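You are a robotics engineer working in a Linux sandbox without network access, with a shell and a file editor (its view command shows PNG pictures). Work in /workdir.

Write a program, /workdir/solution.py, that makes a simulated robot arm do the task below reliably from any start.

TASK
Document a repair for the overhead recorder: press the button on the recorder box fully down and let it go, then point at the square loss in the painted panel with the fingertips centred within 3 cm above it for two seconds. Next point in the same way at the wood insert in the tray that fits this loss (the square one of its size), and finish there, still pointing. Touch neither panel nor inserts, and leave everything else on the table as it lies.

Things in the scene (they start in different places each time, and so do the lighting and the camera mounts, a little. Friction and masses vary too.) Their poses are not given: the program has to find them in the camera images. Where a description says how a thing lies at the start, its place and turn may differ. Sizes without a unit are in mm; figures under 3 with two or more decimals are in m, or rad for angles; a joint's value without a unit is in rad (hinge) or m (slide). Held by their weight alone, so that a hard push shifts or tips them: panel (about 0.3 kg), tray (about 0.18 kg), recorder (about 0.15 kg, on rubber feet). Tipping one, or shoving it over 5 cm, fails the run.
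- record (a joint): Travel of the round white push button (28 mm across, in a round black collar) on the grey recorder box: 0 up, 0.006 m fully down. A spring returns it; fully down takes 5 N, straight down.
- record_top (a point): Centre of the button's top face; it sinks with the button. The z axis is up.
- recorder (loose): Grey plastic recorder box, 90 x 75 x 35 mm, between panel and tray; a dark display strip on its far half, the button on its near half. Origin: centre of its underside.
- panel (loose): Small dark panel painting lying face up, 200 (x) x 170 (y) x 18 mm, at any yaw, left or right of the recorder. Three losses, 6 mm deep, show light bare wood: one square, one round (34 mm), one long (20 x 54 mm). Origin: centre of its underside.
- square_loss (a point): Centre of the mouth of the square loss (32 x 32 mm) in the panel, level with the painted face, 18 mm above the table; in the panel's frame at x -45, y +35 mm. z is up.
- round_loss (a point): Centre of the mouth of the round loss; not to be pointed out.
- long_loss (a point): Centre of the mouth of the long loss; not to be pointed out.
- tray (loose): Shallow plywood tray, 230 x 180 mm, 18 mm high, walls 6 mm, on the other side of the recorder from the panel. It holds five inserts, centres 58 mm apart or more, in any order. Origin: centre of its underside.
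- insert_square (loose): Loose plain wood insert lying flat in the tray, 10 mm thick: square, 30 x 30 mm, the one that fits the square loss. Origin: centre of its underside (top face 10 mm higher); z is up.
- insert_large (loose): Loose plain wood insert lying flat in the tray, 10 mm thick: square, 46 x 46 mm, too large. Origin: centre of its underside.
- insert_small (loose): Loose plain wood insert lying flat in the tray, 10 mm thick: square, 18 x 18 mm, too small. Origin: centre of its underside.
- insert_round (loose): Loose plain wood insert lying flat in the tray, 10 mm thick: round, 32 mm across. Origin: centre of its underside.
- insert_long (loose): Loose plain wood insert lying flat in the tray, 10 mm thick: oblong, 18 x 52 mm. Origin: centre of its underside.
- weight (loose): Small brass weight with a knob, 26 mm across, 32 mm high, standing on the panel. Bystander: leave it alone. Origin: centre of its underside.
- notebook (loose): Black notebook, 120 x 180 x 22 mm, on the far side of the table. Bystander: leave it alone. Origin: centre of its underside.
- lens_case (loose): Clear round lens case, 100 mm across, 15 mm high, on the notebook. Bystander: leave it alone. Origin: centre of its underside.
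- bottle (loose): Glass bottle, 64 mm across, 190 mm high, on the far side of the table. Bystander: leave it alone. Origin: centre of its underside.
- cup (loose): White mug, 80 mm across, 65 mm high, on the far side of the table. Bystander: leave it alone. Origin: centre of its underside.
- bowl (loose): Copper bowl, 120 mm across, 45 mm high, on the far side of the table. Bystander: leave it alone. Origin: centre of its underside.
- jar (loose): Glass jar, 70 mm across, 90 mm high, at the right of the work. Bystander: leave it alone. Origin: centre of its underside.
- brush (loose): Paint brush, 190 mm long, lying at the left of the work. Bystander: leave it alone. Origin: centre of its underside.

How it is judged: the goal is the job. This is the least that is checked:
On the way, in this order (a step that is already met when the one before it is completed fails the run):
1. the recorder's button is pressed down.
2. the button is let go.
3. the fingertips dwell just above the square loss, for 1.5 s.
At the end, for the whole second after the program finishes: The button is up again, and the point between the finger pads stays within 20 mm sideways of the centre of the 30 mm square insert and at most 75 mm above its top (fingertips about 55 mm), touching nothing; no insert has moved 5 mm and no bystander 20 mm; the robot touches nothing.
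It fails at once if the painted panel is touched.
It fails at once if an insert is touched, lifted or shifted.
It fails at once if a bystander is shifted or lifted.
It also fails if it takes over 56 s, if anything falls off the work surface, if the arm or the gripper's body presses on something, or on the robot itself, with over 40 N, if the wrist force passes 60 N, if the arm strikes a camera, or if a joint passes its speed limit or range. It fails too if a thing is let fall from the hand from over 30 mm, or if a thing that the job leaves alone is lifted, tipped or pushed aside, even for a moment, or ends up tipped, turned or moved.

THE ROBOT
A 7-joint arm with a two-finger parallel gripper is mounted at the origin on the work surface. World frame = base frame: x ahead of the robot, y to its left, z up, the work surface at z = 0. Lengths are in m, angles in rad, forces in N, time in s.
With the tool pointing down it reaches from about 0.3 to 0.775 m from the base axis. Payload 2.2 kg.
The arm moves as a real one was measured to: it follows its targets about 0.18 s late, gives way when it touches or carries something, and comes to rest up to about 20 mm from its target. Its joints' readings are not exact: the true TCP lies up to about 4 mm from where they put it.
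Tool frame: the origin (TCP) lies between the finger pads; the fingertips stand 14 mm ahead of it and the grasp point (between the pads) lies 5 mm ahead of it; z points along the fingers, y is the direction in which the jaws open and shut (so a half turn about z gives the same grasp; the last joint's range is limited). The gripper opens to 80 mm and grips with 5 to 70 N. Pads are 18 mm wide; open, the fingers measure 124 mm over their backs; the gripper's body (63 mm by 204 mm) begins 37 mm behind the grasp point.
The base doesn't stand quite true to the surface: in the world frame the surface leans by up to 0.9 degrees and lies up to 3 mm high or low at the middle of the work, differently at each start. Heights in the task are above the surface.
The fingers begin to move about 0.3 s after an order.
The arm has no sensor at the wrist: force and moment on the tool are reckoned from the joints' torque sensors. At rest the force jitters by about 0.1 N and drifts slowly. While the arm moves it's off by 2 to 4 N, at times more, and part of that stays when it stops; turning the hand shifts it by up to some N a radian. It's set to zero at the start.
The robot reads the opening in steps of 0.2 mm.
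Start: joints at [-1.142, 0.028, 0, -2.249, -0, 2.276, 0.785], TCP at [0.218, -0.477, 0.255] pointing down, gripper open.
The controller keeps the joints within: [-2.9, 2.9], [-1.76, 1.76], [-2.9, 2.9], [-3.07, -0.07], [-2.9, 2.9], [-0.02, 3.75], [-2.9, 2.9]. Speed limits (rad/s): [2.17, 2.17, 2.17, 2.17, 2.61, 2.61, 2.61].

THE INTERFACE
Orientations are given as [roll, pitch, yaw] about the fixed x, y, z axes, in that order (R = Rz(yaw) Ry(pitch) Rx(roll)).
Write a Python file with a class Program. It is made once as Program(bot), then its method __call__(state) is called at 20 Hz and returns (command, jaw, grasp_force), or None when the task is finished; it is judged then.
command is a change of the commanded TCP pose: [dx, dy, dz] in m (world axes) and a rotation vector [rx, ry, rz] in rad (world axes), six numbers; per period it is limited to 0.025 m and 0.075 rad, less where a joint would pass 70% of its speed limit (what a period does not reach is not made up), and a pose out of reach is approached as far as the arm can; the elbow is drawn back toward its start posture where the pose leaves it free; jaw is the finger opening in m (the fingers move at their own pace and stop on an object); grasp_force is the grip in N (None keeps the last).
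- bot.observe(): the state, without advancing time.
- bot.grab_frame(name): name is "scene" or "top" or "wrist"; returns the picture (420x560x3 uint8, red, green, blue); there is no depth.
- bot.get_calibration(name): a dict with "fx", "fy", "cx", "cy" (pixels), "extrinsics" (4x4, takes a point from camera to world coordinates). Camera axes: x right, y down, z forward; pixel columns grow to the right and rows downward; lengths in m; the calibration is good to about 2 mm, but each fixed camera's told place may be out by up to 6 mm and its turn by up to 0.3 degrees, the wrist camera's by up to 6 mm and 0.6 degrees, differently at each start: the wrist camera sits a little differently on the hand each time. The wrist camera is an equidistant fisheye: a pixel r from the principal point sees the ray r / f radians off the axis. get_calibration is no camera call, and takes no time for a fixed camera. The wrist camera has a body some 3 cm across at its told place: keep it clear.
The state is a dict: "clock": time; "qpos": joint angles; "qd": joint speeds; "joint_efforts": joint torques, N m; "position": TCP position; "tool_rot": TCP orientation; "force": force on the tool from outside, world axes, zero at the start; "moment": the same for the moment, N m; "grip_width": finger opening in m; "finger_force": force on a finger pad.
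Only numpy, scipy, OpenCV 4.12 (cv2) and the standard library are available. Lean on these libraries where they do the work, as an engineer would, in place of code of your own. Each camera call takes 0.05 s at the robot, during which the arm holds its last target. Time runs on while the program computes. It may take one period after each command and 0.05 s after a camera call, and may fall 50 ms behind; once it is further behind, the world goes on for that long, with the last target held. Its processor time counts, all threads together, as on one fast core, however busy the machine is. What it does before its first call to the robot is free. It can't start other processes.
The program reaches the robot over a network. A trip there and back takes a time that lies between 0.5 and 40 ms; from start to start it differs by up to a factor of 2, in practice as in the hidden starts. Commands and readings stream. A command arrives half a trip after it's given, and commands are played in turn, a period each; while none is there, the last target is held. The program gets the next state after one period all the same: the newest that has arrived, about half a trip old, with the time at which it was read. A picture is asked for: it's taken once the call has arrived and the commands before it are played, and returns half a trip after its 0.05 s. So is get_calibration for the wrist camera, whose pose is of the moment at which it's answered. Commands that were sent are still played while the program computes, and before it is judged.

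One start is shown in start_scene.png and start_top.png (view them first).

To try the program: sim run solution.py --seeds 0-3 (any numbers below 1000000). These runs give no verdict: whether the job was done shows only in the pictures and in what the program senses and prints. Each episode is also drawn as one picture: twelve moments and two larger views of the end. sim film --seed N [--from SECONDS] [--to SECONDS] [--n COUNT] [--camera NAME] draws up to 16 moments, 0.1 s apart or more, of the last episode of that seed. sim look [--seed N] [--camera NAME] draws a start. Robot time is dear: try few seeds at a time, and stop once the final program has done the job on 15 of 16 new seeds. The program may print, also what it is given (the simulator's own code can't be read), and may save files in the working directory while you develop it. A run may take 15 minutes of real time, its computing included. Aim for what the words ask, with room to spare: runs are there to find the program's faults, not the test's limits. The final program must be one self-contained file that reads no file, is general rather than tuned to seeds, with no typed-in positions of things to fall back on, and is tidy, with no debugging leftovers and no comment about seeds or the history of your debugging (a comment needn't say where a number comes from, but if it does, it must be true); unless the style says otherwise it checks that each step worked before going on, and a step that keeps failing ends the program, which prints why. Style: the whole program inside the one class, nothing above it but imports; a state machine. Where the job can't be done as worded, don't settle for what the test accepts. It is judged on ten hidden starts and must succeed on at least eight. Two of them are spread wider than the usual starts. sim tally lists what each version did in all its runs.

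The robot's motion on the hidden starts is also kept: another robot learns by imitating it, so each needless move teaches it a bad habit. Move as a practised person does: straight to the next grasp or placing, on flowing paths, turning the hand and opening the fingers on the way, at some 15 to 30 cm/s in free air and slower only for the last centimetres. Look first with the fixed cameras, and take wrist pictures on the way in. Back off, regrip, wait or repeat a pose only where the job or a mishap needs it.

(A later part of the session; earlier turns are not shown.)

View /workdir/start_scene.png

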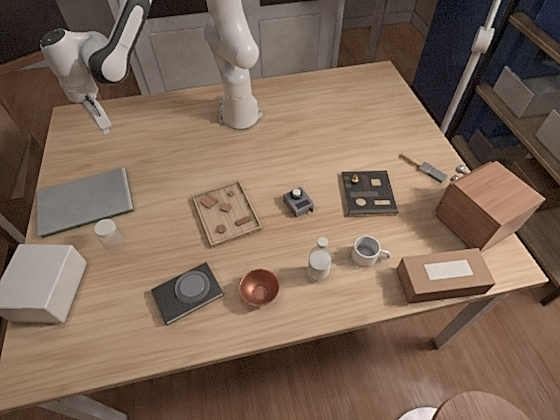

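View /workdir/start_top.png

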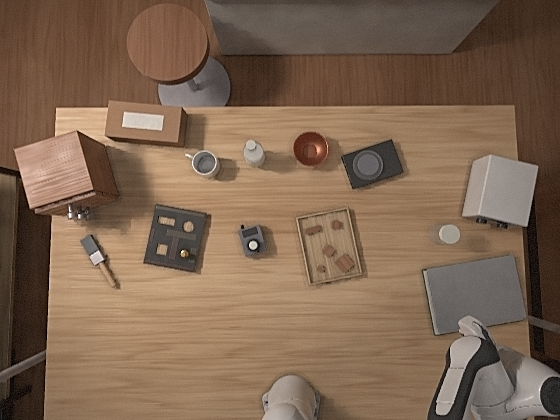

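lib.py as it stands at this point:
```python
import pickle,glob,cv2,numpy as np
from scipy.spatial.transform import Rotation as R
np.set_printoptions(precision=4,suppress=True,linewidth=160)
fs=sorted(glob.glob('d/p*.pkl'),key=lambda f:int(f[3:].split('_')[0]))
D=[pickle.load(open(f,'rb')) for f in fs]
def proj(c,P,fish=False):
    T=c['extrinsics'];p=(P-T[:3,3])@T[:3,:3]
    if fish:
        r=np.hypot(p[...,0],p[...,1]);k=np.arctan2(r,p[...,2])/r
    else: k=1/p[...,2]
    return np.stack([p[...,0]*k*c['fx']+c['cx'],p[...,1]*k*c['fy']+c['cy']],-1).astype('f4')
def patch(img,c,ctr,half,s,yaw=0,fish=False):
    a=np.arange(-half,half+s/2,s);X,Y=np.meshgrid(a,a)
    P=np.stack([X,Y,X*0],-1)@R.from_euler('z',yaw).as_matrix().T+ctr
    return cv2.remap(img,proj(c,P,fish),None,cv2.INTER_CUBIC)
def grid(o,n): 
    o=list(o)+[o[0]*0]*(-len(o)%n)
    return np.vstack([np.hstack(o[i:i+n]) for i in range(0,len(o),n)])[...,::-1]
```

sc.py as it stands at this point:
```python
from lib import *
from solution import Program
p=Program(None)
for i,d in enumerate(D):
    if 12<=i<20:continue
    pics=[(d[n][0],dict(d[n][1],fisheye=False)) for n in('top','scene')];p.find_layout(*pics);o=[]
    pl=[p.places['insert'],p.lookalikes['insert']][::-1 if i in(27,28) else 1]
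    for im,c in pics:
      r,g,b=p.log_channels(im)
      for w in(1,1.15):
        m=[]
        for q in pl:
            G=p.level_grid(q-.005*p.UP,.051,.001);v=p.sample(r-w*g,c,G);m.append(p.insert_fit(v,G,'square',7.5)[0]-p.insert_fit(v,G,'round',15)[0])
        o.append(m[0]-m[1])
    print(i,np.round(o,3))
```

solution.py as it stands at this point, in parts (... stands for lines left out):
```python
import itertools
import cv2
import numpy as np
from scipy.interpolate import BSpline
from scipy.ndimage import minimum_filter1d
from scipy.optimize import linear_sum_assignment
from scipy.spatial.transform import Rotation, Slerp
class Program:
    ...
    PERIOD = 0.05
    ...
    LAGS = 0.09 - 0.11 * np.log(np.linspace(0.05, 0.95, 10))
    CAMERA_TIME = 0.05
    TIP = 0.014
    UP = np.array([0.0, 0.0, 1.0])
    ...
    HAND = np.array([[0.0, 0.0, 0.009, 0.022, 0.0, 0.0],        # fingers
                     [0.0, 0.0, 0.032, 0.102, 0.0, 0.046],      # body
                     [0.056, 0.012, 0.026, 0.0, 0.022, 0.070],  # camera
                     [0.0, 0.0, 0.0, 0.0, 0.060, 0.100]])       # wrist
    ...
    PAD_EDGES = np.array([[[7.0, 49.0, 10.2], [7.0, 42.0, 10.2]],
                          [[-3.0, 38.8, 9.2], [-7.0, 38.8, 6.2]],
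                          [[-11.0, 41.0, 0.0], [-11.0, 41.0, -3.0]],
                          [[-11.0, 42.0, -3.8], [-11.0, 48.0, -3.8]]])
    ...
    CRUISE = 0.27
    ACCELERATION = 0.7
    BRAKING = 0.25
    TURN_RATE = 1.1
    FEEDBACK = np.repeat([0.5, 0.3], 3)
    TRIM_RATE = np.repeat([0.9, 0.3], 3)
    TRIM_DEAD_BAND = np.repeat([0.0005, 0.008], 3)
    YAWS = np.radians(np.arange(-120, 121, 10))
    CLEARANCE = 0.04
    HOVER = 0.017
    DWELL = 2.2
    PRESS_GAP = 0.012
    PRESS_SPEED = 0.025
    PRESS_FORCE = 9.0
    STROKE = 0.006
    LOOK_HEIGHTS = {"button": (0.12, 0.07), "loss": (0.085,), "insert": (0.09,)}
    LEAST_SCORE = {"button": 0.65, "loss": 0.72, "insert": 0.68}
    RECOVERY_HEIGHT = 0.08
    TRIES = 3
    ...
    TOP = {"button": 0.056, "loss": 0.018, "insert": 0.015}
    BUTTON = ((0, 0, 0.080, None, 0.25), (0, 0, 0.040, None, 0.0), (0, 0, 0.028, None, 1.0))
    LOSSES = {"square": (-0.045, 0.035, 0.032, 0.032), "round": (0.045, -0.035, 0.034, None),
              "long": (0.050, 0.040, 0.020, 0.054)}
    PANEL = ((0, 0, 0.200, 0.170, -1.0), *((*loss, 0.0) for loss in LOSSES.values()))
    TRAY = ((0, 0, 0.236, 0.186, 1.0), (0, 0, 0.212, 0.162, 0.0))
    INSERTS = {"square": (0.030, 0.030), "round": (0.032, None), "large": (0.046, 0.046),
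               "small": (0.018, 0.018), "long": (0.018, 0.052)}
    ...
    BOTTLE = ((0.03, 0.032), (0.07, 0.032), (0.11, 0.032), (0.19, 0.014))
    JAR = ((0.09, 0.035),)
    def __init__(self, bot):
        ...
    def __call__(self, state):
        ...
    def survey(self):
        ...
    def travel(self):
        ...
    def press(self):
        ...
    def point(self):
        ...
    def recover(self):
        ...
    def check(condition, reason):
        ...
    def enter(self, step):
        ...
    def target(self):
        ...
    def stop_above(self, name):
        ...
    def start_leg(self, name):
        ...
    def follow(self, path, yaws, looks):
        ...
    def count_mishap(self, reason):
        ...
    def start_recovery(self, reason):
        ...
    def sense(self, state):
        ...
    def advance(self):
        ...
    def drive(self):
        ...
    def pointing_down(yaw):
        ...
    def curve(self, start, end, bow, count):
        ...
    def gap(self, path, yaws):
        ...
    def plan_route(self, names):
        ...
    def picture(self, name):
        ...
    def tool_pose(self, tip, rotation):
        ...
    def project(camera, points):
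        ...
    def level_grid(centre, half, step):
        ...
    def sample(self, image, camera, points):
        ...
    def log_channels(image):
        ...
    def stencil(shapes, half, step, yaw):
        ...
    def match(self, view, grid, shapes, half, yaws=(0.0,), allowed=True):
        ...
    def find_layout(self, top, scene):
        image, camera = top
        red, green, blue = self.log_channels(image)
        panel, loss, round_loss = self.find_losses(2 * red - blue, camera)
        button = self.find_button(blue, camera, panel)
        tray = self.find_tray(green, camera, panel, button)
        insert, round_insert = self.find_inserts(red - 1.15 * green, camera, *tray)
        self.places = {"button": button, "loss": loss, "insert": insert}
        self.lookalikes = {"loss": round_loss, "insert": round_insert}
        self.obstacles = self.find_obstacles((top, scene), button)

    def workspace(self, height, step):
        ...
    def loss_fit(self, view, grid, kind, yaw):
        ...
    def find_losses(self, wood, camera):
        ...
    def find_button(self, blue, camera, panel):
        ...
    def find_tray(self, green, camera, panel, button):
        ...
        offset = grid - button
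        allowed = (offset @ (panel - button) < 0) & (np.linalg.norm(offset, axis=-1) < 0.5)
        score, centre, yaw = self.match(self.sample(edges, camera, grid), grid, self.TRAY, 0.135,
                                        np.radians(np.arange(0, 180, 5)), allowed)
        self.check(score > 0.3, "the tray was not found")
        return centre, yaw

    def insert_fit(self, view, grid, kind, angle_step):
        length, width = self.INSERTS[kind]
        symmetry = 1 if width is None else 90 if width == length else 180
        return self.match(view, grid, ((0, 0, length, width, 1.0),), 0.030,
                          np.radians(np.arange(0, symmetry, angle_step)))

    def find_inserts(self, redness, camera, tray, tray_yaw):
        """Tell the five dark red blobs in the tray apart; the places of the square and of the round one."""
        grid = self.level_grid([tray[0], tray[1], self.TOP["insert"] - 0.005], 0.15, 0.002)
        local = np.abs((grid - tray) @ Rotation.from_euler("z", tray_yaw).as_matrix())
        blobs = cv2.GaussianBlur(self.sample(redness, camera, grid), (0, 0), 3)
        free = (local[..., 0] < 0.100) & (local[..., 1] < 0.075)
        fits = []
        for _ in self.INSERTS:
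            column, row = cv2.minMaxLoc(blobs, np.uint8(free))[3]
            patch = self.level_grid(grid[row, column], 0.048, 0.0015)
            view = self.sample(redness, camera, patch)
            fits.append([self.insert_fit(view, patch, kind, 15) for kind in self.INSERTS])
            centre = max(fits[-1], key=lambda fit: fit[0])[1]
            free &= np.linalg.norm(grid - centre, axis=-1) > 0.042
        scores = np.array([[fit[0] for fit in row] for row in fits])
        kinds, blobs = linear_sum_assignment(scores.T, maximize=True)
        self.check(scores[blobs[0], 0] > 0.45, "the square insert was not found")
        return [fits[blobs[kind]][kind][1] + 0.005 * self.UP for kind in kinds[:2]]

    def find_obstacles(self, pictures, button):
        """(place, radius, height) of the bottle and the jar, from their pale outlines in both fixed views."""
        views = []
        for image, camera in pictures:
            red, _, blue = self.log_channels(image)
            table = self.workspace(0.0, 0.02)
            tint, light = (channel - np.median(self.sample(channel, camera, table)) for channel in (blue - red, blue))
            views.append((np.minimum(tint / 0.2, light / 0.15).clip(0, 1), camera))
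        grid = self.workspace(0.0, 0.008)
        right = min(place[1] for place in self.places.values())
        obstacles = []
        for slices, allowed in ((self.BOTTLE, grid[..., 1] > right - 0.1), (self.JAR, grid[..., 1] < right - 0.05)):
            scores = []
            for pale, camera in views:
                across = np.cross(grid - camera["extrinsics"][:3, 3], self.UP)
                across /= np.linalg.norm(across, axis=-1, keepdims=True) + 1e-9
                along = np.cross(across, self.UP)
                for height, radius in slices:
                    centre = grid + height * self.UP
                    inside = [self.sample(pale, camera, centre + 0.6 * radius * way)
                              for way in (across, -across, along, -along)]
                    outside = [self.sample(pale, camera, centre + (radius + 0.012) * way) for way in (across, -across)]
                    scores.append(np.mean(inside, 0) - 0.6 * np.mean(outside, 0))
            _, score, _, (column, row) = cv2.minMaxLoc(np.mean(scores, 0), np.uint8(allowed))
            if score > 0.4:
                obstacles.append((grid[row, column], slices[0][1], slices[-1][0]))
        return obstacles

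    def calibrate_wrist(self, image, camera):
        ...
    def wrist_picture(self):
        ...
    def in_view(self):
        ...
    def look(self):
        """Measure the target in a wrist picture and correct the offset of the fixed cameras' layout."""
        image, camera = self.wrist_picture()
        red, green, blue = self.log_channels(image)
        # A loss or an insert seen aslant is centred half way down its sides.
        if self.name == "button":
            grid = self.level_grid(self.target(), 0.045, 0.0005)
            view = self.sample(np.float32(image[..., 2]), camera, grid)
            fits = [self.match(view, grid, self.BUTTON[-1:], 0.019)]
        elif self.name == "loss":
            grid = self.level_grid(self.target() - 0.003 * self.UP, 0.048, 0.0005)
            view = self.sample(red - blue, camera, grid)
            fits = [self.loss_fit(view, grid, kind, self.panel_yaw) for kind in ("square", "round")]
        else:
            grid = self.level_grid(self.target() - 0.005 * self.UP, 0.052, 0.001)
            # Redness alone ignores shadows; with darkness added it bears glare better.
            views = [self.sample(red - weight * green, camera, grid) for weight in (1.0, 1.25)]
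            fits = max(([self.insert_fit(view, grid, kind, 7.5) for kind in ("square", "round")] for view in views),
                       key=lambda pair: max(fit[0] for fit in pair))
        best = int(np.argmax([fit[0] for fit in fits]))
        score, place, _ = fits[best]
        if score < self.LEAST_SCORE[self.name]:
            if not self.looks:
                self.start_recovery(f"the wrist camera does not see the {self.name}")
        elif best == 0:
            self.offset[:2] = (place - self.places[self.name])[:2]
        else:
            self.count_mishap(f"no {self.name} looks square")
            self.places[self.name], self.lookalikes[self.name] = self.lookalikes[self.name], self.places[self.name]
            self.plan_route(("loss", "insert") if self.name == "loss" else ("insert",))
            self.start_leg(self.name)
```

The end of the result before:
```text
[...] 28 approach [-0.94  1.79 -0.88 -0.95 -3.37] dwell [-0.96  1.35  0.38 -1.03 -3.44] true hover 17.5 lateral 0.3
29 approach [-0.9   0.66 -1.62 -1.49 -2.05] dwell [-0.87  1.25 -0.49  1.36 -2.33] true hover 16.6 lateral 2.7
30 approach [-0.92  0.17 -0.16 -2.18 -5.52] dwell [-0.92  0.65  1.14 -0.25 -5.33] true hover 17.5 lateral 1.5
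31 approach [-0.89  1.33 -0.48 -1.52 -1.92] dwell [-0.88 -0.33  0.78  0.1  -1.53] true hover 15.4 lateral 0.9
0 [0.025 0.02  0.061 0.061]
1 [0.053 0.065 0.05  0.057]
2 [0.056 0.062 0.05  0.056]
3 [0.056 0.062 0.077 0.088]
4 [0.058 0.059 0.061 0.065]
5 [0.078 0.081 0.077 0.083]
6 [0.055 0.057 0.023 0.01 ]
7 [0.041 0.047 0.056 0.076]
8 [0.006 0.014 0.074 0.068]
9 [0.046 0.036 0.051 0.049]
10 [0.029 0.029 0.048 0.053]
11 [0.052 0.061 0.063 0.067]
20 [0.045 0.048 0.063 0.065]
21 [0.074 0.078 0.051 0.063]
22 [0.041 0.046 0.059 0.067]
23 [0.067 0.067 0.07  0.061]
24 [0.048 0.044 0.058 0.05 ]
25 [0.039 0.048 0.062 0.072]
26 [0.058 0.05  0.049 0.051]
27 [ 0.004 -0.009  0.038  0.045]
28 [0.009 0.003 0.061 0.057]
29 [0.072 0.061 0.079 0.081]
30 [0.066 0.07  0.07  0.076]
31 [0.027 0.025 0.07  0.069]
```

```bash
cd /workdir; python3 - <<'E'
s=open('solution.py').read()
def rep(a,b):
    global s
    assert s.count(a)==1,a
    s=s.replace(a,b)
rep("""        insert, round_insert = self.find_inserts(red - 1.15 * green, camera, *tray)
""","""        round_insert, insert = sorted(self.find_inserts(self.dark_red(image), camera, *tray),
                                      key=lambda place: self.squareness(place, (top, scene)))
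""")
rep("the places of the square and of the round one.","the places of the two middle-sized ones.")
rep("""    def insert_fit(""","""    def dark_red(self, image, darkness=0.15):
        \"\"\"What sets the inserts off from the tray. Redness ignores shadows; darkness bears glare better.\"\"\"
        red, green, _ = self.log_channels(image)
        return red - (1 + darkness) * green

    def insert_fit(""")
rep("""    def find_obstacles(""","""    def squareness(self, place, pictures):
        \"\"\"How much better the square fits an insert than the disc, summed over the pictures.\"\"\"
        grid = self.level_grid(place - 0.005 * self.UP, 0.051, 0.001)
        views = [self.sample(self.dark_red(image), camera, grid) for image, camera in pictures]
        return sum(self.insert_fit(view, grid, "square", 7.5)[0] - self.insert_fit(view, grid, "round", 7.5)[0]
                   for view in views)

    def find_obstacles(""")
rep("""            # Redness alone ignores shadows; with darkness added it bears glare better.
            views = [self.sample(red - weight * green, camera, grid) for weight in (1.0, 1.25)]
""","""            views = [self.sample(self.dark_red(image, darkness), camera, grid) for darkness in (0.0, 0.25)]
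""")
rep("""        image, camera = self.wrist_picture()
        red, green, blue = self.log_channels(image)
""","""        image, camera = self.wrist_picture()
""")
rep("""            view = self.sample(red - blue, camera, grid)
            fits = [self.loss""","""            red, _, blue = self.log_channels(image)
            view = self.sample(red - blue, camera, grid)
            fits = [self.loss""")
rep("self.find_obstacles((top, scene), button)","self.find_obstacles((top, scene))")
rep("def find_obstacles(self, pictures, button)","def find_obstacles(self, pictures)")
rep("""        blobs = cv2.GaussianBlur(self.sample(redness""","""        smooth = cv2.GaussianBlur(self.sample(redness""")
rep("cv2.minMaxLoc(blobs,","cv2.minMaxLoc(smooth,")
open('solution.py','w').write(s)
E
cat > sc.py <<'E'
from lib import *
from solution import Program
for i,d in enumerate(D):
    if i<20:continue
    p=Program(None);p.find_layout(*[(d[n][0],dict(d[n][1],fisheye=False)) for n in('top','scene')])
    L=pickle.load(open('L/%d.pkl'%i,'rb'));print(i,round(np.linalg.norm(p.places['insert']-L['places']['insert'])*1e3),end='; ')
E
python3 sc.py; cat solution.py; awk 'length>120' solution.py
```

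```text
20 2; 21 2; 22 0; 23 1; 24 2; 25 2; 26 2; 27 0; 28 0; 29 0; 30 0; 31 0; import itertools

import cv2
import numpy as np
from scipy.interpolate import BSpline
from scipy.ndimage import minimum_filter1d
from scipy.optimize import linear_sum_assignment
from scipy.spatial.transform import Rotation, Slerp


class Program:
    """Press the recorder's button, point at the square loss, then at the insert that fits it.

    A state machine: survey -> travel -> press -> travel -> point -> travel -> point.
    The fixed cameras give the layout, and wrist pictures taken on the way in centre the
    shut fingertips on each target. After a poor picture or press, the state recover lifts
    the hand and looks again. Positions are those of the fingertips, in metres.
    """

    # Arm and hand.
    PERIOD = 0.05
    # The arm's response, a delay and a first-order lag, as equally weighted delays.
    LAGS = 0.09 - 0.11 * np.log(np.linspace(0.05, 0.95, 10))
    CAMERA_TIME = 0.05
    TIP = 0.014
    UP = np.array([0.0, 0.0, 1.0])
    # Rounded boxes in the tool frame: centre x, y; half size x, y; rounding; underside above the tips.
    HAND = np.array([[0.0, 0.0, 0.009, 0.022, 0.0, 0.0],        # fingers
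                     [0.0, 0.0, 0.032, 0.102, 0.0, 0.046],      # body
                     [0.056, 0.012, 0.026, 0.0, 0.022, 0.070],  # camera
                     [0.0, 0.0, 0.0, 0.0, 0.060, 0.100]])       # wrist
    # Straight pieces of one open finger pad's outline as the wrist camera sees it (tool frame, mm).
    PAD_EDGES = np.array([[[7.0, 49.0, 10.2], [7.0, 42.0, 10.2]],
                          [[-3.0, 38.8, 9.2], [-7.0, 38.8, 6.2]],
                          [[-11.0, 41.0, 0.0], [-11.0, 41.0, -3.0]],
                          [[-11.0, 42.0, -3.8], [-11.0, 48.0, -3.8]]])

    # Motion.
    CRUISE = 0.27
    ACCELERATION = 0.7
    BRAKING = 0.25
    TURN_RATE = 1.1
    FEEDBACK = np.repeat([0.5, 0.3], 3)
    TRIM_RATE = np.repeat([0.9, 0.3], 3)
    TRIM_DEAD_BAND = np.repeat([0.0005, 0.008], 3)
    YAWS = np.radians(np.arange(-120, 121, 10))
    CLEARANCE = 0.04
    HOVER = 0.017
    DWELL = 2.2
    PRESS_GAP = 0.012
    PRESS_SPEED = 0.025
    PRESS_FORCE = 9.0
    STROKE = 0.006
    LOOK_HEIGHTS = {"button": (0.12, 0.07), "loss": (0.085,), "insert": (0.09,)}
    LEAST_SCORE = {"button": 0.65, "loss": 0.72, "insert": 0.68}
    RECOVERY_HEIGHT = 0.08
    TRIES = 3

    # Things. Flat shapes are (centre x, centre y, size x, size y or None for a disc, shade).
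    TOP = {"button": 0.056, "loss": 0.018, "insert": 0.015}
    BUTTON = ((0, 0, 0.080, None, 0.25), (0, 0, 0.040, None, 0.0), (0, 0, 0.028, None, 1.0))
    LOSSES = {"square": (-0.045, 0.035, 0.032, 0.032), "round": (0.045, -0.035, 0.034, None),
              "long": (0.050, 0.040, 0.020, 0.054)}
    PANEL = ((0, 0, 0.200, 0.170, -1.0), *((*loss, 0.0) for loss in LOSSES.values()))
    TRAY = ((0, 0, 0.236, 0.186, 1.0), (0, 0, 0.212, 0.162, 0.0))
    INSERTS = {"square": (0.030, 0.030), "round": (0.032, None), "large": (0.046, 0.046),
               "small": (0.018, 0.018), "long": (0.018, 0.052)}
    # Pale upright bystanders that reach above the hand's underside: (height, radius) of visible slices.
    BOTTLE = ((0.03, 0.032), (0.07, 0.032), (0.11, 0.032), (0.19, 0.014))
    JAR = ((0.09, 0.035),)

    def __init__(self, bot):
        cv2.setNumThreads(1)
        self.bot = bot
        self.step = self.survey
        self.jaw = 0.0

    def __call__(self, state):
        self.sense(state)
        try:
            self.step()
        except RuntimeError as reason:
            print(f"Stopped: {reason}")
            return None
        if self.step is None:
            return None
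        return self.drive(), self.jaw, 20.0

    # ------------------------------------------------------------------ states

    def survey(self):
        """Find everything with the fixed cameras and plan the three legs."""
        for attempt in range(self.TRIES):
            try:
                top, scene = self.picture("top"), self.picture("scene")
                self.find_layout(top, scene)
                break
            except RuntimeError:
                if attempt == self.TRIES - 1:
                    raise
        self.calibrate_wrist(*self.picture("wrist"))
        self.reference = self.tip.copy()
        self.yaw = self.rotation.as_euler("xyz")[2]
        self.commanded = (self.tip.copy(), self.rotation)
        self.trim = np.zeros(6)
        self.trail = [[self.clock, *self.reference, self.yaw]]
        self.offset = np.zeros(3)
        self.released = -np.inf
        self.mishaps = dict.fromkeys(self.places, 0)
        self.plan_route(("button", "loss", "insert"))
        self.start_leg("button")

    def travel(self):
        """Follow the leg to its target, and correct its end from wrist pictures on the way down."""
        height = self.tip[2] - self.target()[2]
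        arrived = self.advance()
        if self.looks and self.arc[-1] - self.along < 0.10 and height < self.looks[0] and self.in_view():
            self.looks.pop(0)
            self.look()
        elif arrived and self.looks:
            self.start_recovery(f"the {self.name} did not come into view")
        elif arrived and self.name != "button":
            self.steady_since = self.clock
            self.enter(self.point)
        elif arrived and np.linalg.norm((self.tip - self.target())[:2]) < 0.004:
            self.check(self.opening < 0.004, "the fingers did not shut")
            self.rest_force = np.median(self.forces[-6:])
            self.depths = [np.inf]
            self.enter(self.press)
        self.check(self.clock - self.since < 10.0, f"the hand did not get to the {self.name}")

    def press(self):
        """Push straight down until the force is well past the spring's and the button sinks no more."""
        load = self.force[2] - self.rest_force
        error = self.tip - self.target() + self.STROKE * self.UP
        self.depths.append(self.tip[2])
        if load > self.PRESS_FORCE and np.ptp(self.depths[-3:]) < 0.0003:
            if np.linalg.norm(error[:2]) < 0.007 and abs(error[2]) < 0.012:
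                self.offset[2] += error[2]
                self.reference[2] = self.tip[2]
                self.released = self.clock
                self.start_leg("loss")
            else:
                self.start_recovery("the fingertips stopped away from the button's lowest place")
        elif error[2] < -0.014 or self.clock - self.since > 5.0:
            self.start_recovery("the button's end stop was not felt")
        elif load < self.PRESS_FORCE:
            self.reference[2] -= self.PRESS_SPEED * self.PERIOD * (1.0 if load < 4.0 else 0.5)

    def point(self):
        """Hold the fingertips just above the target until they have been there for the dwell time."""
        goal = self.target() + self.HOVER * self.UP
        self.reference += 0.3 * (goal - self.reference)
        if np.linalg.norm(self.tip - goal) > 0.005:
            self.steady_since = self.clock
        if self.clock - self.steady_since >= self.DWELL:
            if self.name == "loss":
                self.start_leg("insert")
            else:
                self.step = None
        self.check(self.clock - self.since < 8.0, f"the fingertips did not settle over the {self.name}")

    def recover(self):
        """Rise to where the wrist camera sees the target well, look, and come down again."""
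        goal = self.target() + self.RECOVERY_HEIGHT * self.UP
        way = goal - self.reference
        if way[2] > 0.03:
            way[:2] = 0.0
        self.reference += way * min(0.3, 0.008 / (np.linalg.norm(way) + 1e-9))
        self.check(self.clock - self.since < 5.0, f"the hand did not rise over the {self.name}")
        if np.linalg.norm(self.tip - goal) < 0.006:
            self.follow(np.linspace(self.reference, self.stop_above(self.name), 50), np.full(50, self.yaw), ())
            self.look()

    # ------------------------------------------------------------- transitions

    @staticmethod
    def check(condition, reason):
        if not condition:
            raise RuntimeError(reason)

    def enter(self, step):
        self.step = step
        self.since = self.clock

    def target(self):
        return self.places[self.name] + self.offset

    def stop_above(self, name):
        return self.places[name] + self.offset + (self.PRESS_GAP if name == "button" else self.HOVER) * self.UP

    def start_leg(self, name):
        self.name = name
        end_yaw, bow = self.route[name]
        path, progress = self.curve(self.reference, self.stop_above(name), bow, 200)
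        yaws = self.yaw + (end_yaw - self.yaw) * progress
        self.check(self.gap(path, yaws) > 0, f"a bystander blocks the way to the {name}")
        self.follow(path, yaws, self.LOOK_HEIGHTS[name])

    def follow(self, path, yaws, looks):
        """Set off along a path, with speed limits for its bends, the hand's turn and the landing."""
        self.path, self.yaws, self.looks = path, yaws, list(looks)
        steps = np.diff(path, axis=0)
        lengths = np.linalg.norm(steps, axis=1)
        self.arc = np.r_[0.0, np.cumsum(lengths)]
        bend = np.linalg.norm(np.gradient(steps / lengths[:, None], axis=0), axis=1) / lengths
        turn = np.abs(np.diff(yaws)) / lengths
        limit = np.minimum(np.sqrt(self.ACCELERATION / (bend + 1e-6)), self.TURN_RATE / (turn + 1e-6))
        braking = np.sqrt(self.PRESS_SPEED ** 2 + 2 * self.BRAKING * (self.arc[-1] - self.arc[1:]))
        self.limit = np.minimum(minimum_filter1d(limit, 15), braking).clip(max=self.CRUISE)
        self.along = self.speed = 0.0
        self.shift = np.zeros(3)
        self.forces = []
        self.enter(self.travel)

    def count_mishap(self, reason):
        self.mishaps[self.name] += 1
        self.check(self.mishaps[self.name] <= self.TRIES, reason)

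    def start_recovery(self, reason):
        self.count_mishap(reason)
        self.enter(self.recover)

    # ------------------------------------------------------------------ motion

    def sense(self, state):
        self.clock = state["clock"]
        self.rotation = Rotation.from_euler("xyz", state["tool_rot"])
        self.tip = state["position"] + self.rotation.apply(self.TIP * self.UP)
        self.force = state["force"]
        self.opening = state["grip_width"]

    def advance(self):
        """Move the reference one period along the leg; true at its end."""
        self.forces.append(self.force[2])
        limit = np.interp(self.along, self.arc[1:], self.limit)
        self.speed = min(self.speed + self.ACCELERATION * self.PERIOD, limit)
        self.along = min(self.along + self.speed * self.PERIOD, self.arc[-1])
        self.shift += 0.3 * (self.stop_above(self.name) - self.path[-1] - self.shift)
        self.reference = np.array([np.interp(self.along, self.arc, axis) for axis in self.path.T]) + self.shift
        self.yaw = np.interp(self.along, self.arc, self.yaws)
        return self.along == self.arc[-1]

    def drive(self):
        """The command that follows the reference, with feedback against the joints' friction."""
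        self.trail += [[self.clock + 1e-3, *self.trail[-1][1:]], [self.clock + self.PERIOD, *self.reference, self.yaw]]
        times, *columns = np.transpose(self.trail[-30:])
        due = np.array([np.interp(self.clock - self.LAGS, times, column).mean() for column in columns])
        error = np.r_[due[:3] - self.tip, (self.pointing_down(due[3]) * self.rotation.inv()).as_rotvec()]
        if self.step != self.press:
            excess = error - error.clip(-self.TRIM_DEAD_BAND, self.TRIM_DEAD_BAND)
            self.trim = np.clip(self.trim + self.TRIM_RATE * self.PERIOD * excess, -0.03, 0.03)
        correction = self.trim + self.FEEDBACK * error.clip(-0.02, 0.02)
        # Joint friction reverses as the hand leaves the button: so must its trim, or the fingers drag the box.
        correction[:2] -= 2 * self.trim[:2] * np.clip(2 * (self.released + 1.0 - self.clock), 0, 1)
        position = self.reference + correction[:3]
        rotation = Rotation.from_rotvec(correction[3:]) * self.pointing_down(self.yaw)
        move = position - self.commanded[0]
        turn = (rotation * self.commanded[1].inv()).as_rotvec()
        move *= 0.024 / max(np.linalg.norm(move), 0.024)
        turn *= 0.072 / max(np.linalg.norm(turn), 0.072)
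        self.commanded = (self.commanded[0] + move, Rotation.from_rotvec(turn) * self.commanded[1])
        return np.r_[move, turn]

    @staticmethod
    def pointing_down(yaw):
        return Rotation.from_euler("xyz", [np.pi, 0.0, yaw])

    def curve(self, start, end, bow, count):
        """An arch that lands vertically, bowed toward the base; and the share of the turn made along it."""
        span = (end - start) * [1, 1, 0]
        middle = (start + end) * [1, 1, 0]
        inward = -bow * middle / np.linalg.norm(middle)
        crest = end + 0.10 * self.UP - 0.15 * span + inward
        if start[2] > crest[2]:
            rise = [start + share * (crest - start) for share in (0.1, 0.3, 0.65)]
        else:
            rise = [start + 0.025 * self.UP, start + 0.06 * self.UP, start + 0.085 * self.UP + 0.2 * span + inward]
        points = [start, *rise, crest, end + 0.08 * self.UP, end + 0.03 * self.UP, end]
        control = np.c_[points, [0, 0, 0.05, 0.35, 0.9, 1, 1, 1]]
        samples = BSpline(np.r_[0, 0, 0, np.linspace(0, 1, 6), 1, 1, 1], control, 3)(np.linspace(0, 1, count))
        return samples[:, :3], samples[:, 3]

    def gap(self, path, yaws):
        """Least distance between the hand and the tall bystanders along a path, for each row of yaws."""
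        least = np.full(yaws.shape[:-1], 1.0)
        cos, sin = np.cos(yaws), np.sin(yaws)
        for (place, radius, top), (x, y, half_x, half_y, rounding, underside) in itertools.product(
                self.obstacles, self.HAND):
            dx, dy = (place - path)[:, :2].T
            beside = np.hypot((np.abs(cos * dx + sin * dy - x) - half_x).clip(0),
                              (np.abs(sin * dx - cos * dy - y) - half_y).clip(0)) - rounding - radius
            least = np.minimum(least, np.maximum(beside, path[:, 2] + underside - top).min(-1))
        return least

    def plan_route(self, names):
        """Choose each leg's final yaw and bow: clear of the bystanders, with the least turning and detour."""
        start, yaws, costs, routes = self.reference, np.array([self.yaw]), np.zeros(1), [{}]
        bows = (0.0, 0.05, 0.10, 0.16)
        for name in names:
            end = self.stop_above(name)
            twists = self.YAWS - np.arctan2(end[1], end[0])
            ends, twists = self.YAWS[np.abs(twists) < 1.7], twists[np.abs(twists) < 1.7]
            turns = ends - yaws[:, None]
            table = []
            for bow in bows:
                path, progress = self.curve(start, end, bow, 30)
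                gap = self.gap(path, yaws[:, None, None] + turns[..., None] * progress)
< truncated lines 309-310 >
...ng)
            table = np.concatenate(table)
            chosen = (divmod(row, len(yaws)) for row in table.argmin(0))
            routes = [{**routes[before], name: (yaw, bows[bow])} for yaw, (bow, before) in zip(ends, chosen)]
            start, yaws, costs = end, ends, table.min(0)
        self.route = routes[costs.argmin()]

    # ------------------------------------------------------------------ vision

    def picture(self, name):
        camera = dict(self.bot.get_calibration(name), fisheye=name == "wrist")
        return self.bot.grab_frame(name), camera

    def tool_pose(self, tip, rotation):
        pose = np.eye(4)
        pose[:3, :3] = rotation.as_matrix()
        pose[:3, 3] = tip - self.TIP * pose[:3, 2]
        return pose

    @staticmethod
    def project(camera, points):
        pose = np.float32(camera["extrinsics"])
        x, y, z = np.moveaxis((np.float32(points) - pose[:3, 3]) @ pose[:3, :3], -1, 0)
        if camera["fisheye"]:
            radius = np.hypot(x, y) + 1e-9
            z = radius / np.arctan2(radius, z)
        return np.float32(np.stack([x / z * camera["fx"] + camera["cx"], y / z * camera["fy"] + camera["cy"]], -1))

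    @staticmethod
    def level_grid(centre, half, step):
        """Points of a level plane, with x along the columns and y along the rows."""
        counts = np.round(np.broadcast_to(half, 2) / step)
        x, y = np.meshgrid(*(np.arange(-n, n + 1) * step for n in counts))
        return np.stack([x, y, np.zeros_like(x)], -1) + centre

    def sample(self, image, camera, points):
        return cv2.remap(image, self.project(camera, points), None, cv2.INTER_LINEAR,
                         borderMode=cv2.BORDER_REPLICATE)

    @staticmethod
    def log_channels(image):
        return cv2.split(np.log(np.float32(image) + 25))

    @staticmethod
    def stencil(shapes, half, step, yaw):
        """The flat shapes painted over each other, turned by yaw."""
        axis = np.arange(-round(half / step), round(half / step) + 1, dtype=np.float32) * step
        x = np.cos(yaw) * axis + np.sin(yaw) * axis[:, None]
        y = np.cos(yaw) * axis[:, None] - np.sin(yaw) * axis
        paint = np.zeros_like(x)
        for cx, cy, length, width, shade in shapes:
            if width is None:
                outside = np.hypot(x - cx, y - cy) - length / 2
            else:
                outside = np.maximum(np.abs(x - cx) - length / 2, np.abs(y - cy) - width / 2)
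            paint += (0.5 - outside / (1.5 * step)).clip(0, 1) * (shade - paint)
        return np.float32(paint)

    def match(self, view, grid, shapes, half, yaws=(0.0,), allowed=True):
        """Best (correlation, place, yaw) of the shapes in a view sampled on a level grid."""
        step = grid[0, 1, 0] - grid[0, 0, 0]
        rim = round(half / step)
        inner = np.s_[rim:-rim, rim:-rim]
        mask = np.uint8(np.broadcast_to(allowed, view.shape)[inner])
        found = []
        for yaw in yaws:
            scores = cv2.matchTemplate(view, self.stencil(shapes, half, step, yaw), cv2.TM_CCOEFF_NORMED)
            _, score, _, (column, row) = cv2.minMaxLoc(scores, mask)
            found.append((score, grid[inner][row, column].copy(), yaw))
        return max(found, key=lambda item: item[0])

    def find_layout(self, top, scene):
        image, camera = top
        red, green, blue = self.log_channels(image)
        panel, loss, round_loss = self.find_losses(2 * red - blue, camera)
        button = self.find_button(blue, camera, panel)
        tray = self.find_tray(green, camera, panel, button)
        round_insert, insert = sorted(self.find_inserts(self.dark_red(image), camera, *tray),
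                                      key=lambda place: self.squareness(place, (top, scene)))
        self.places = {"button": button, "loss": loss, "insert": insert}
        self.lookalikes = {"loss": round_loss, "insert": round_insert}
        self.obstacles = self.find_obstacles((top, scene))

    def workspace(self, height, step):
        return self.level_grid([0.55, 0.0, height], (0.36, 0.62), step)

    def loss_fit(self, view, grid, kind, yaw):
        length, width = self.LOSSES[kind][2:]
        return self.match(view, grid, ((0, 0, length, width, 1.0),), max(length, width or 0) / 2 + 0.009, [yaw])

    def find_losses(self, wood, camera):
        """The panel's centre and the places of its square and its round loss."""
        grid = self.workspace(self.TOP["loss"], 0.006)
        view = self.sample(cv2.GaussianBlur(wood, (0, 0), 0.8), camera, grid)
        _, centre, yaw = self.match(view, grid, self.PANEL, 0.12, np.radians(np.arange(0, 360, 8)))
        grid = self.level_grid(centre, 0.13, 0.002)
        score, centre, self.panel_yaw = self.match(self.sample(wood, camera, grid), grid, self.PANEL, 0.116,
                                                   yaw + np.radians(np.arange(-7.5, 8, 1.5)))
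        self.check(score > 0.6, "the panel was not found")
        # The panel looks much the same half a turn round: the shapes of the single losses decide.
        ways = []
        for yaw in (self.panel_yaw, self.panel_yaw + np.pi):
            turn = Rotation.from_euler("z", yaw)
            patches = {kind: self.level_grid(centre + turn.apply([*loss[:2], 0]), 0.042, 0.001)
                       for kind, loss in self.LOSSES.items()}
            ways.append([self.loss_fit(self.sample(wood, camera, patch), patch, kind, yaw)
                         for kind, patch in patches.items()])
        square, disc, _ = max(ways, key=lambda fits: sum(fit[0] for fit in fits))
        return centre, square[1], disc[1]

    def find_button(self, blue, camera, panel):
        grid = self.workspace(self.TOP["button"], 0.002)
        distance = np.linalg.norm(grid - panel, axis=-1)
        score, centre, _ = self.match(self.sample(blue, camera, grid), grid, self.BUTTON, 0.026,
                                      allowed=(distance > 0.12) & (distance < 0.5))
        self.check(score > 0.6, "the recorder's button was not found")
        return centre

    def find_tray(self, green, camera, panel, button):
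        """Centre and yaw of the tray's rim, beyond the recorder as seen from the panel."""
        edges = np.hypot(cv2.Sobel(green, -1, 1, 0), cv2.Sobel(green, -1, 0, 1)).clip(max=0.6)
        grid = self.workspace(0.016, 0.005)
        offset = grid - button
        allowed = (offset @ (panel - button) < 0) & (np.linalg.norm(offset, axis=-1) < 0.5)
        score, centre, yaw = self.match(self.sample(edges, camera, grid), grid, self.TRAY, 0.135,
                                        np.radians(np.arange(0, 180, 5)), allowed)
        self.check(score > 0.3, "the tray was not found")
        return centre, yaw

    def dark_red(self, image, darkness=0.15):
        """What sets the inserts off from the tray. Redness ignores shadows; darkness bears glare better."""
        red, green, _ = self.log_channels(image)
        return red - (1 + darkness) * green

    def insert_fit(self, view, grid, kind, angle_step):
        length, width = self.INSERTS[kind]
        symmetry = 1 if width is None else 90 if width == length else 180
        return self.match(view, grid, ((0, 0, length, width, 1.0),), 0.030,
                          np.radians(np.arange(0, symmetry, angle_step)))

    def find_inserts(self, redness, camera, tray, tray_yaw):
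        """Tell the five dark red blobs in the tray apart; the places of the two middle-sized ones."""
        grid = self.level_grid([tray[0], tray[1], self.TOP["insert"] - 0.005], 0.15, 0.002)
        local = np.abs((grid - tray) @ Rotation.from_euler("z", tray_yaw).as_matrix())
        smooth = cv2.GaussianBlur(self.sample(redness, camera, grid), (0, 0), 3)
        free = (local[..., 0] < 0.100) & (local[..., 1] < 0.075)
        fits = []
        for _ in self.INSERTS:
            column, row = cv2.minMaxLoc(smooth, np.uint8(free))[3]
            patch = self.level_grid(grid[row, column], 0.048, 0.0015)
            view = self.sample(redness, camera, patch)
            fits.append([self.insert_fit(view, patch, kind, 15) for kind in self.INSERTS])
            centre = max(fits[-1], key=lambda fit: fit[0])[1]
            free &= np.linalg.norm(grid - centre, axis=-1) > 0.042
        scores = np.array([[fit[0] for fit in row] for row in fits])
        kinds, blobs = linear_sum_assignment(scores.T, maximize=True)
        self.check(scores[blobs[0], 0] > 0.45, "the square insert was not found")
        return [fits[blobs[kind]][kind][1] + 0.005 * self.UP for kind in kinds[:2]]

    def squareness(self, place, pictures):
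        """How much better the square fits an insert than the disc, summed over the pictures."""
        grid = self.level_grid(place - 0.005 * self.UP, 0.051, 0.001)
        views = [self.sample(self.dark_red(image), camera, grid) for image, camera in pictures]
        return sum(self.insert_fit(view, grid, "square", 7.5)[0] - self.insert_fit(view, grid, "round", 7.5)[0]
                   for view in views)

    def find_obstacles(self, pictures):
        """(place, radius, height) of the bottle and the jar, from their pale outlines in both fixed views."""
        views = []
        for image, camera in pictures:
            red, _, blue = self.log_channels(image)
            table = self.workspace(0.0, 0.02)
            tint, light = (channel - np.median(self.sample(channel, camera, table)) for channel in (blue - red, blue))
            views.append((np.minimum(tint / 0.2, light / 0.15).clip(0, 1), camera))
        grid = self.workspace(0.0, 0.008)
        right = min(place[1] for place in self.places.values())
        obstacles = []
        for slices, allowed in ((self.BOTTLE, grid[..., 1] > right - 0.1), (self.JAR, grid[..., 1] < right - 0.05)):
            scores = []
            for pale, camera in views:
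                across = np.cross(grid - camera["extrinsics"][:3, 3], self.UP)
                across /= np.linalg.norm(across, axis=-1, keepdims=True) + 1e-9
                along = np.cross(across, self.UP)
                for height, radius in slices:
                    centre = grid + height * self.UP
                    inside = [self.sample(pale, camera, centre + 0.6 * radius * way)
                              for way in (across, -across, along, -along)]
                    outside = [self.sample(pale, camera, centre + (radius + 0.012) * way) for way in (across, -across)]
                    scores.append(np.mean(inside, 0) - 0.6 * np.mean(outside, 0))
            _, score, _, (column, row) = cv2.minMaxLoc(np.mean(scores, 0), np.uint8(allowed))
            if score > 0.4:
                obstacles.append((grid[row, column], slices[0][1], slices[-1][0]))
        return obstacles

    def calibrate_wrist(self, image, camera):
        """Correct the camera's place on the hand until the open pads' outlines fit the picture."""
        mount = np.linalg.inv(self.tool_pose(self.tip, self.rotation)) @ camera["extrinsics"]
        self.wrist = dict(camera, extrinsics=mount)
        edges = np.concatenate([self.PAD_EDGES, self.PAD_EDGES[:, ::-1] * [1, -1, 1]]) / 1000
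        points = np.linspace(edges[:, 0], edges[:, 1], 4, axis=1).reshape(-1, 3)
        tangents = np.diff(self.project(self.wrist, edges), axis=1)[:, 0]
        normals = tangents[:, ::-1] * [-1, 1] / np.linalg.norm(tangents, axis=1, keepdims=True)
        outward = np.float32(1.5 * normals.repeat(4, axis=0))
        light = cv2.GaussianBlur(self.log_channels(image)[0], (0, 0), 0.7)
        shift = np.zeros(3)
        for step, count in ((0.001, 8), (0.00025, 4)):
            shifts = shift + step * (np.indices([2 * count + 1] * 3).reshape(3, -1).T - count)
            pixels = self.project(self.wrist, points - shifts[:, None])
            contrast = np.mean(cv2.remap(light, pixels + outward, None, cv2.INTER_LINEAR)
                               - cv2.remap(light, pixels - outward, None, cv2.INTER_LINEAR), axis=1)
            shift = shifts[contrast.argmax()]
        self.check(contrast.max() > 0.2, "the finger pads were not found in the wrist picture")
        mount[:3, 3] += shift

    def wrist_picture(self):
        """A picture and the camera's pose for it: between the states read before and after the call."""
        clock, tip, rotation = self.clock, self.tip, self.rotation
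        image = self.bot.grab_frame("wrist")
        self.sense(self.bot.observe())
        share = max(1.0 - self.CAMERA_TIME / max(self.clock - clock, 1e-6), 0.0)
        pose = self.tool_pose(tip + share * (self.tip - tip),
                              Slerp([0, 1], Rotation.concatenate([rotation, self.rotation]))(share))
        return image, dict(self.wrist, extrinsics=pose @ self.wrist["extrinsics"])

    def in_view(self):
        """Whether the wrist camera sees the whole target in front of the fingers."""
        ahead, _, depth = self.rotation.inv().apply(self.target() - self.tip)
        lens_ahead, _, lens_depth = self.wrist["extrinsics"][:3, 3] - self.TIP * self.UP
        return (lens_ahead - ahead + 0.022) / (depth - lens_depth) < (lens_ahead - 0.009) / -lens_depth

    def look(self):
        """Measure the target in a wrist picture and correct the offset of the fixed cameras' layout."""
        image, camera = self.wrist_picture()
        # A loss or an insert seen aslant is centred half way down its sides.
        if self.name == "button":
            grid = self.level_grid(self.target(), 0.045, 0.0005)
            view = self.sample(np.float32(image[..., 2]), camera, grid)
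            fits = [self.match(view, grid, self.BUTTON[-1:], 0.019)]
        elif self.name == "loss":
            grid = self.level_grid(self.target() - 0.003 * self.UP, 0.048, 0.0005)
            red, _, blue = self.log_channels(image)
            view = self.sample(red - blue, camera, grid)
            fits = [self.loss_fit(view, grid, kind, self.panel_yaw) for kind in ("square", "round")]
        else:
            grid = self.level_grid(self.target() - 0.005 * self.UP, 0.052, 0.001)
            views = [self.sample(self.dark_red(image, darkness), camera, grid) for darkness in (0.0, 0.25)]
            fits = max(([self.insert_fit(view, grid, kind, 7.5) for kind in ("square", "round")] for view in views),
                       key=lambda pair: max(fit[0] for fit in pair))
        best = int(np.argmax([fit[0] for fit in fits]))
        score, place, _ = fits[best]
        if score < self.LEAST_SCORE[self.name]:
            if not self.looks:
                self.start_recovery(f"the wrist camera does not see the {self.name}")
        elif best == 0:
            self.offset[:2] = (place - self.places[self.name])[:2]
        else:
            self.count_mishap(f"no {self.name} looks square")
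            self.places[self.name], self.lookalikes[self.name] = self.lookalikes[self.name], self.places[self.name]
            self.plan_route(("loss", "insert") if self.name == "loss" else ("insert",))
            self.start_leg(self.name)
```

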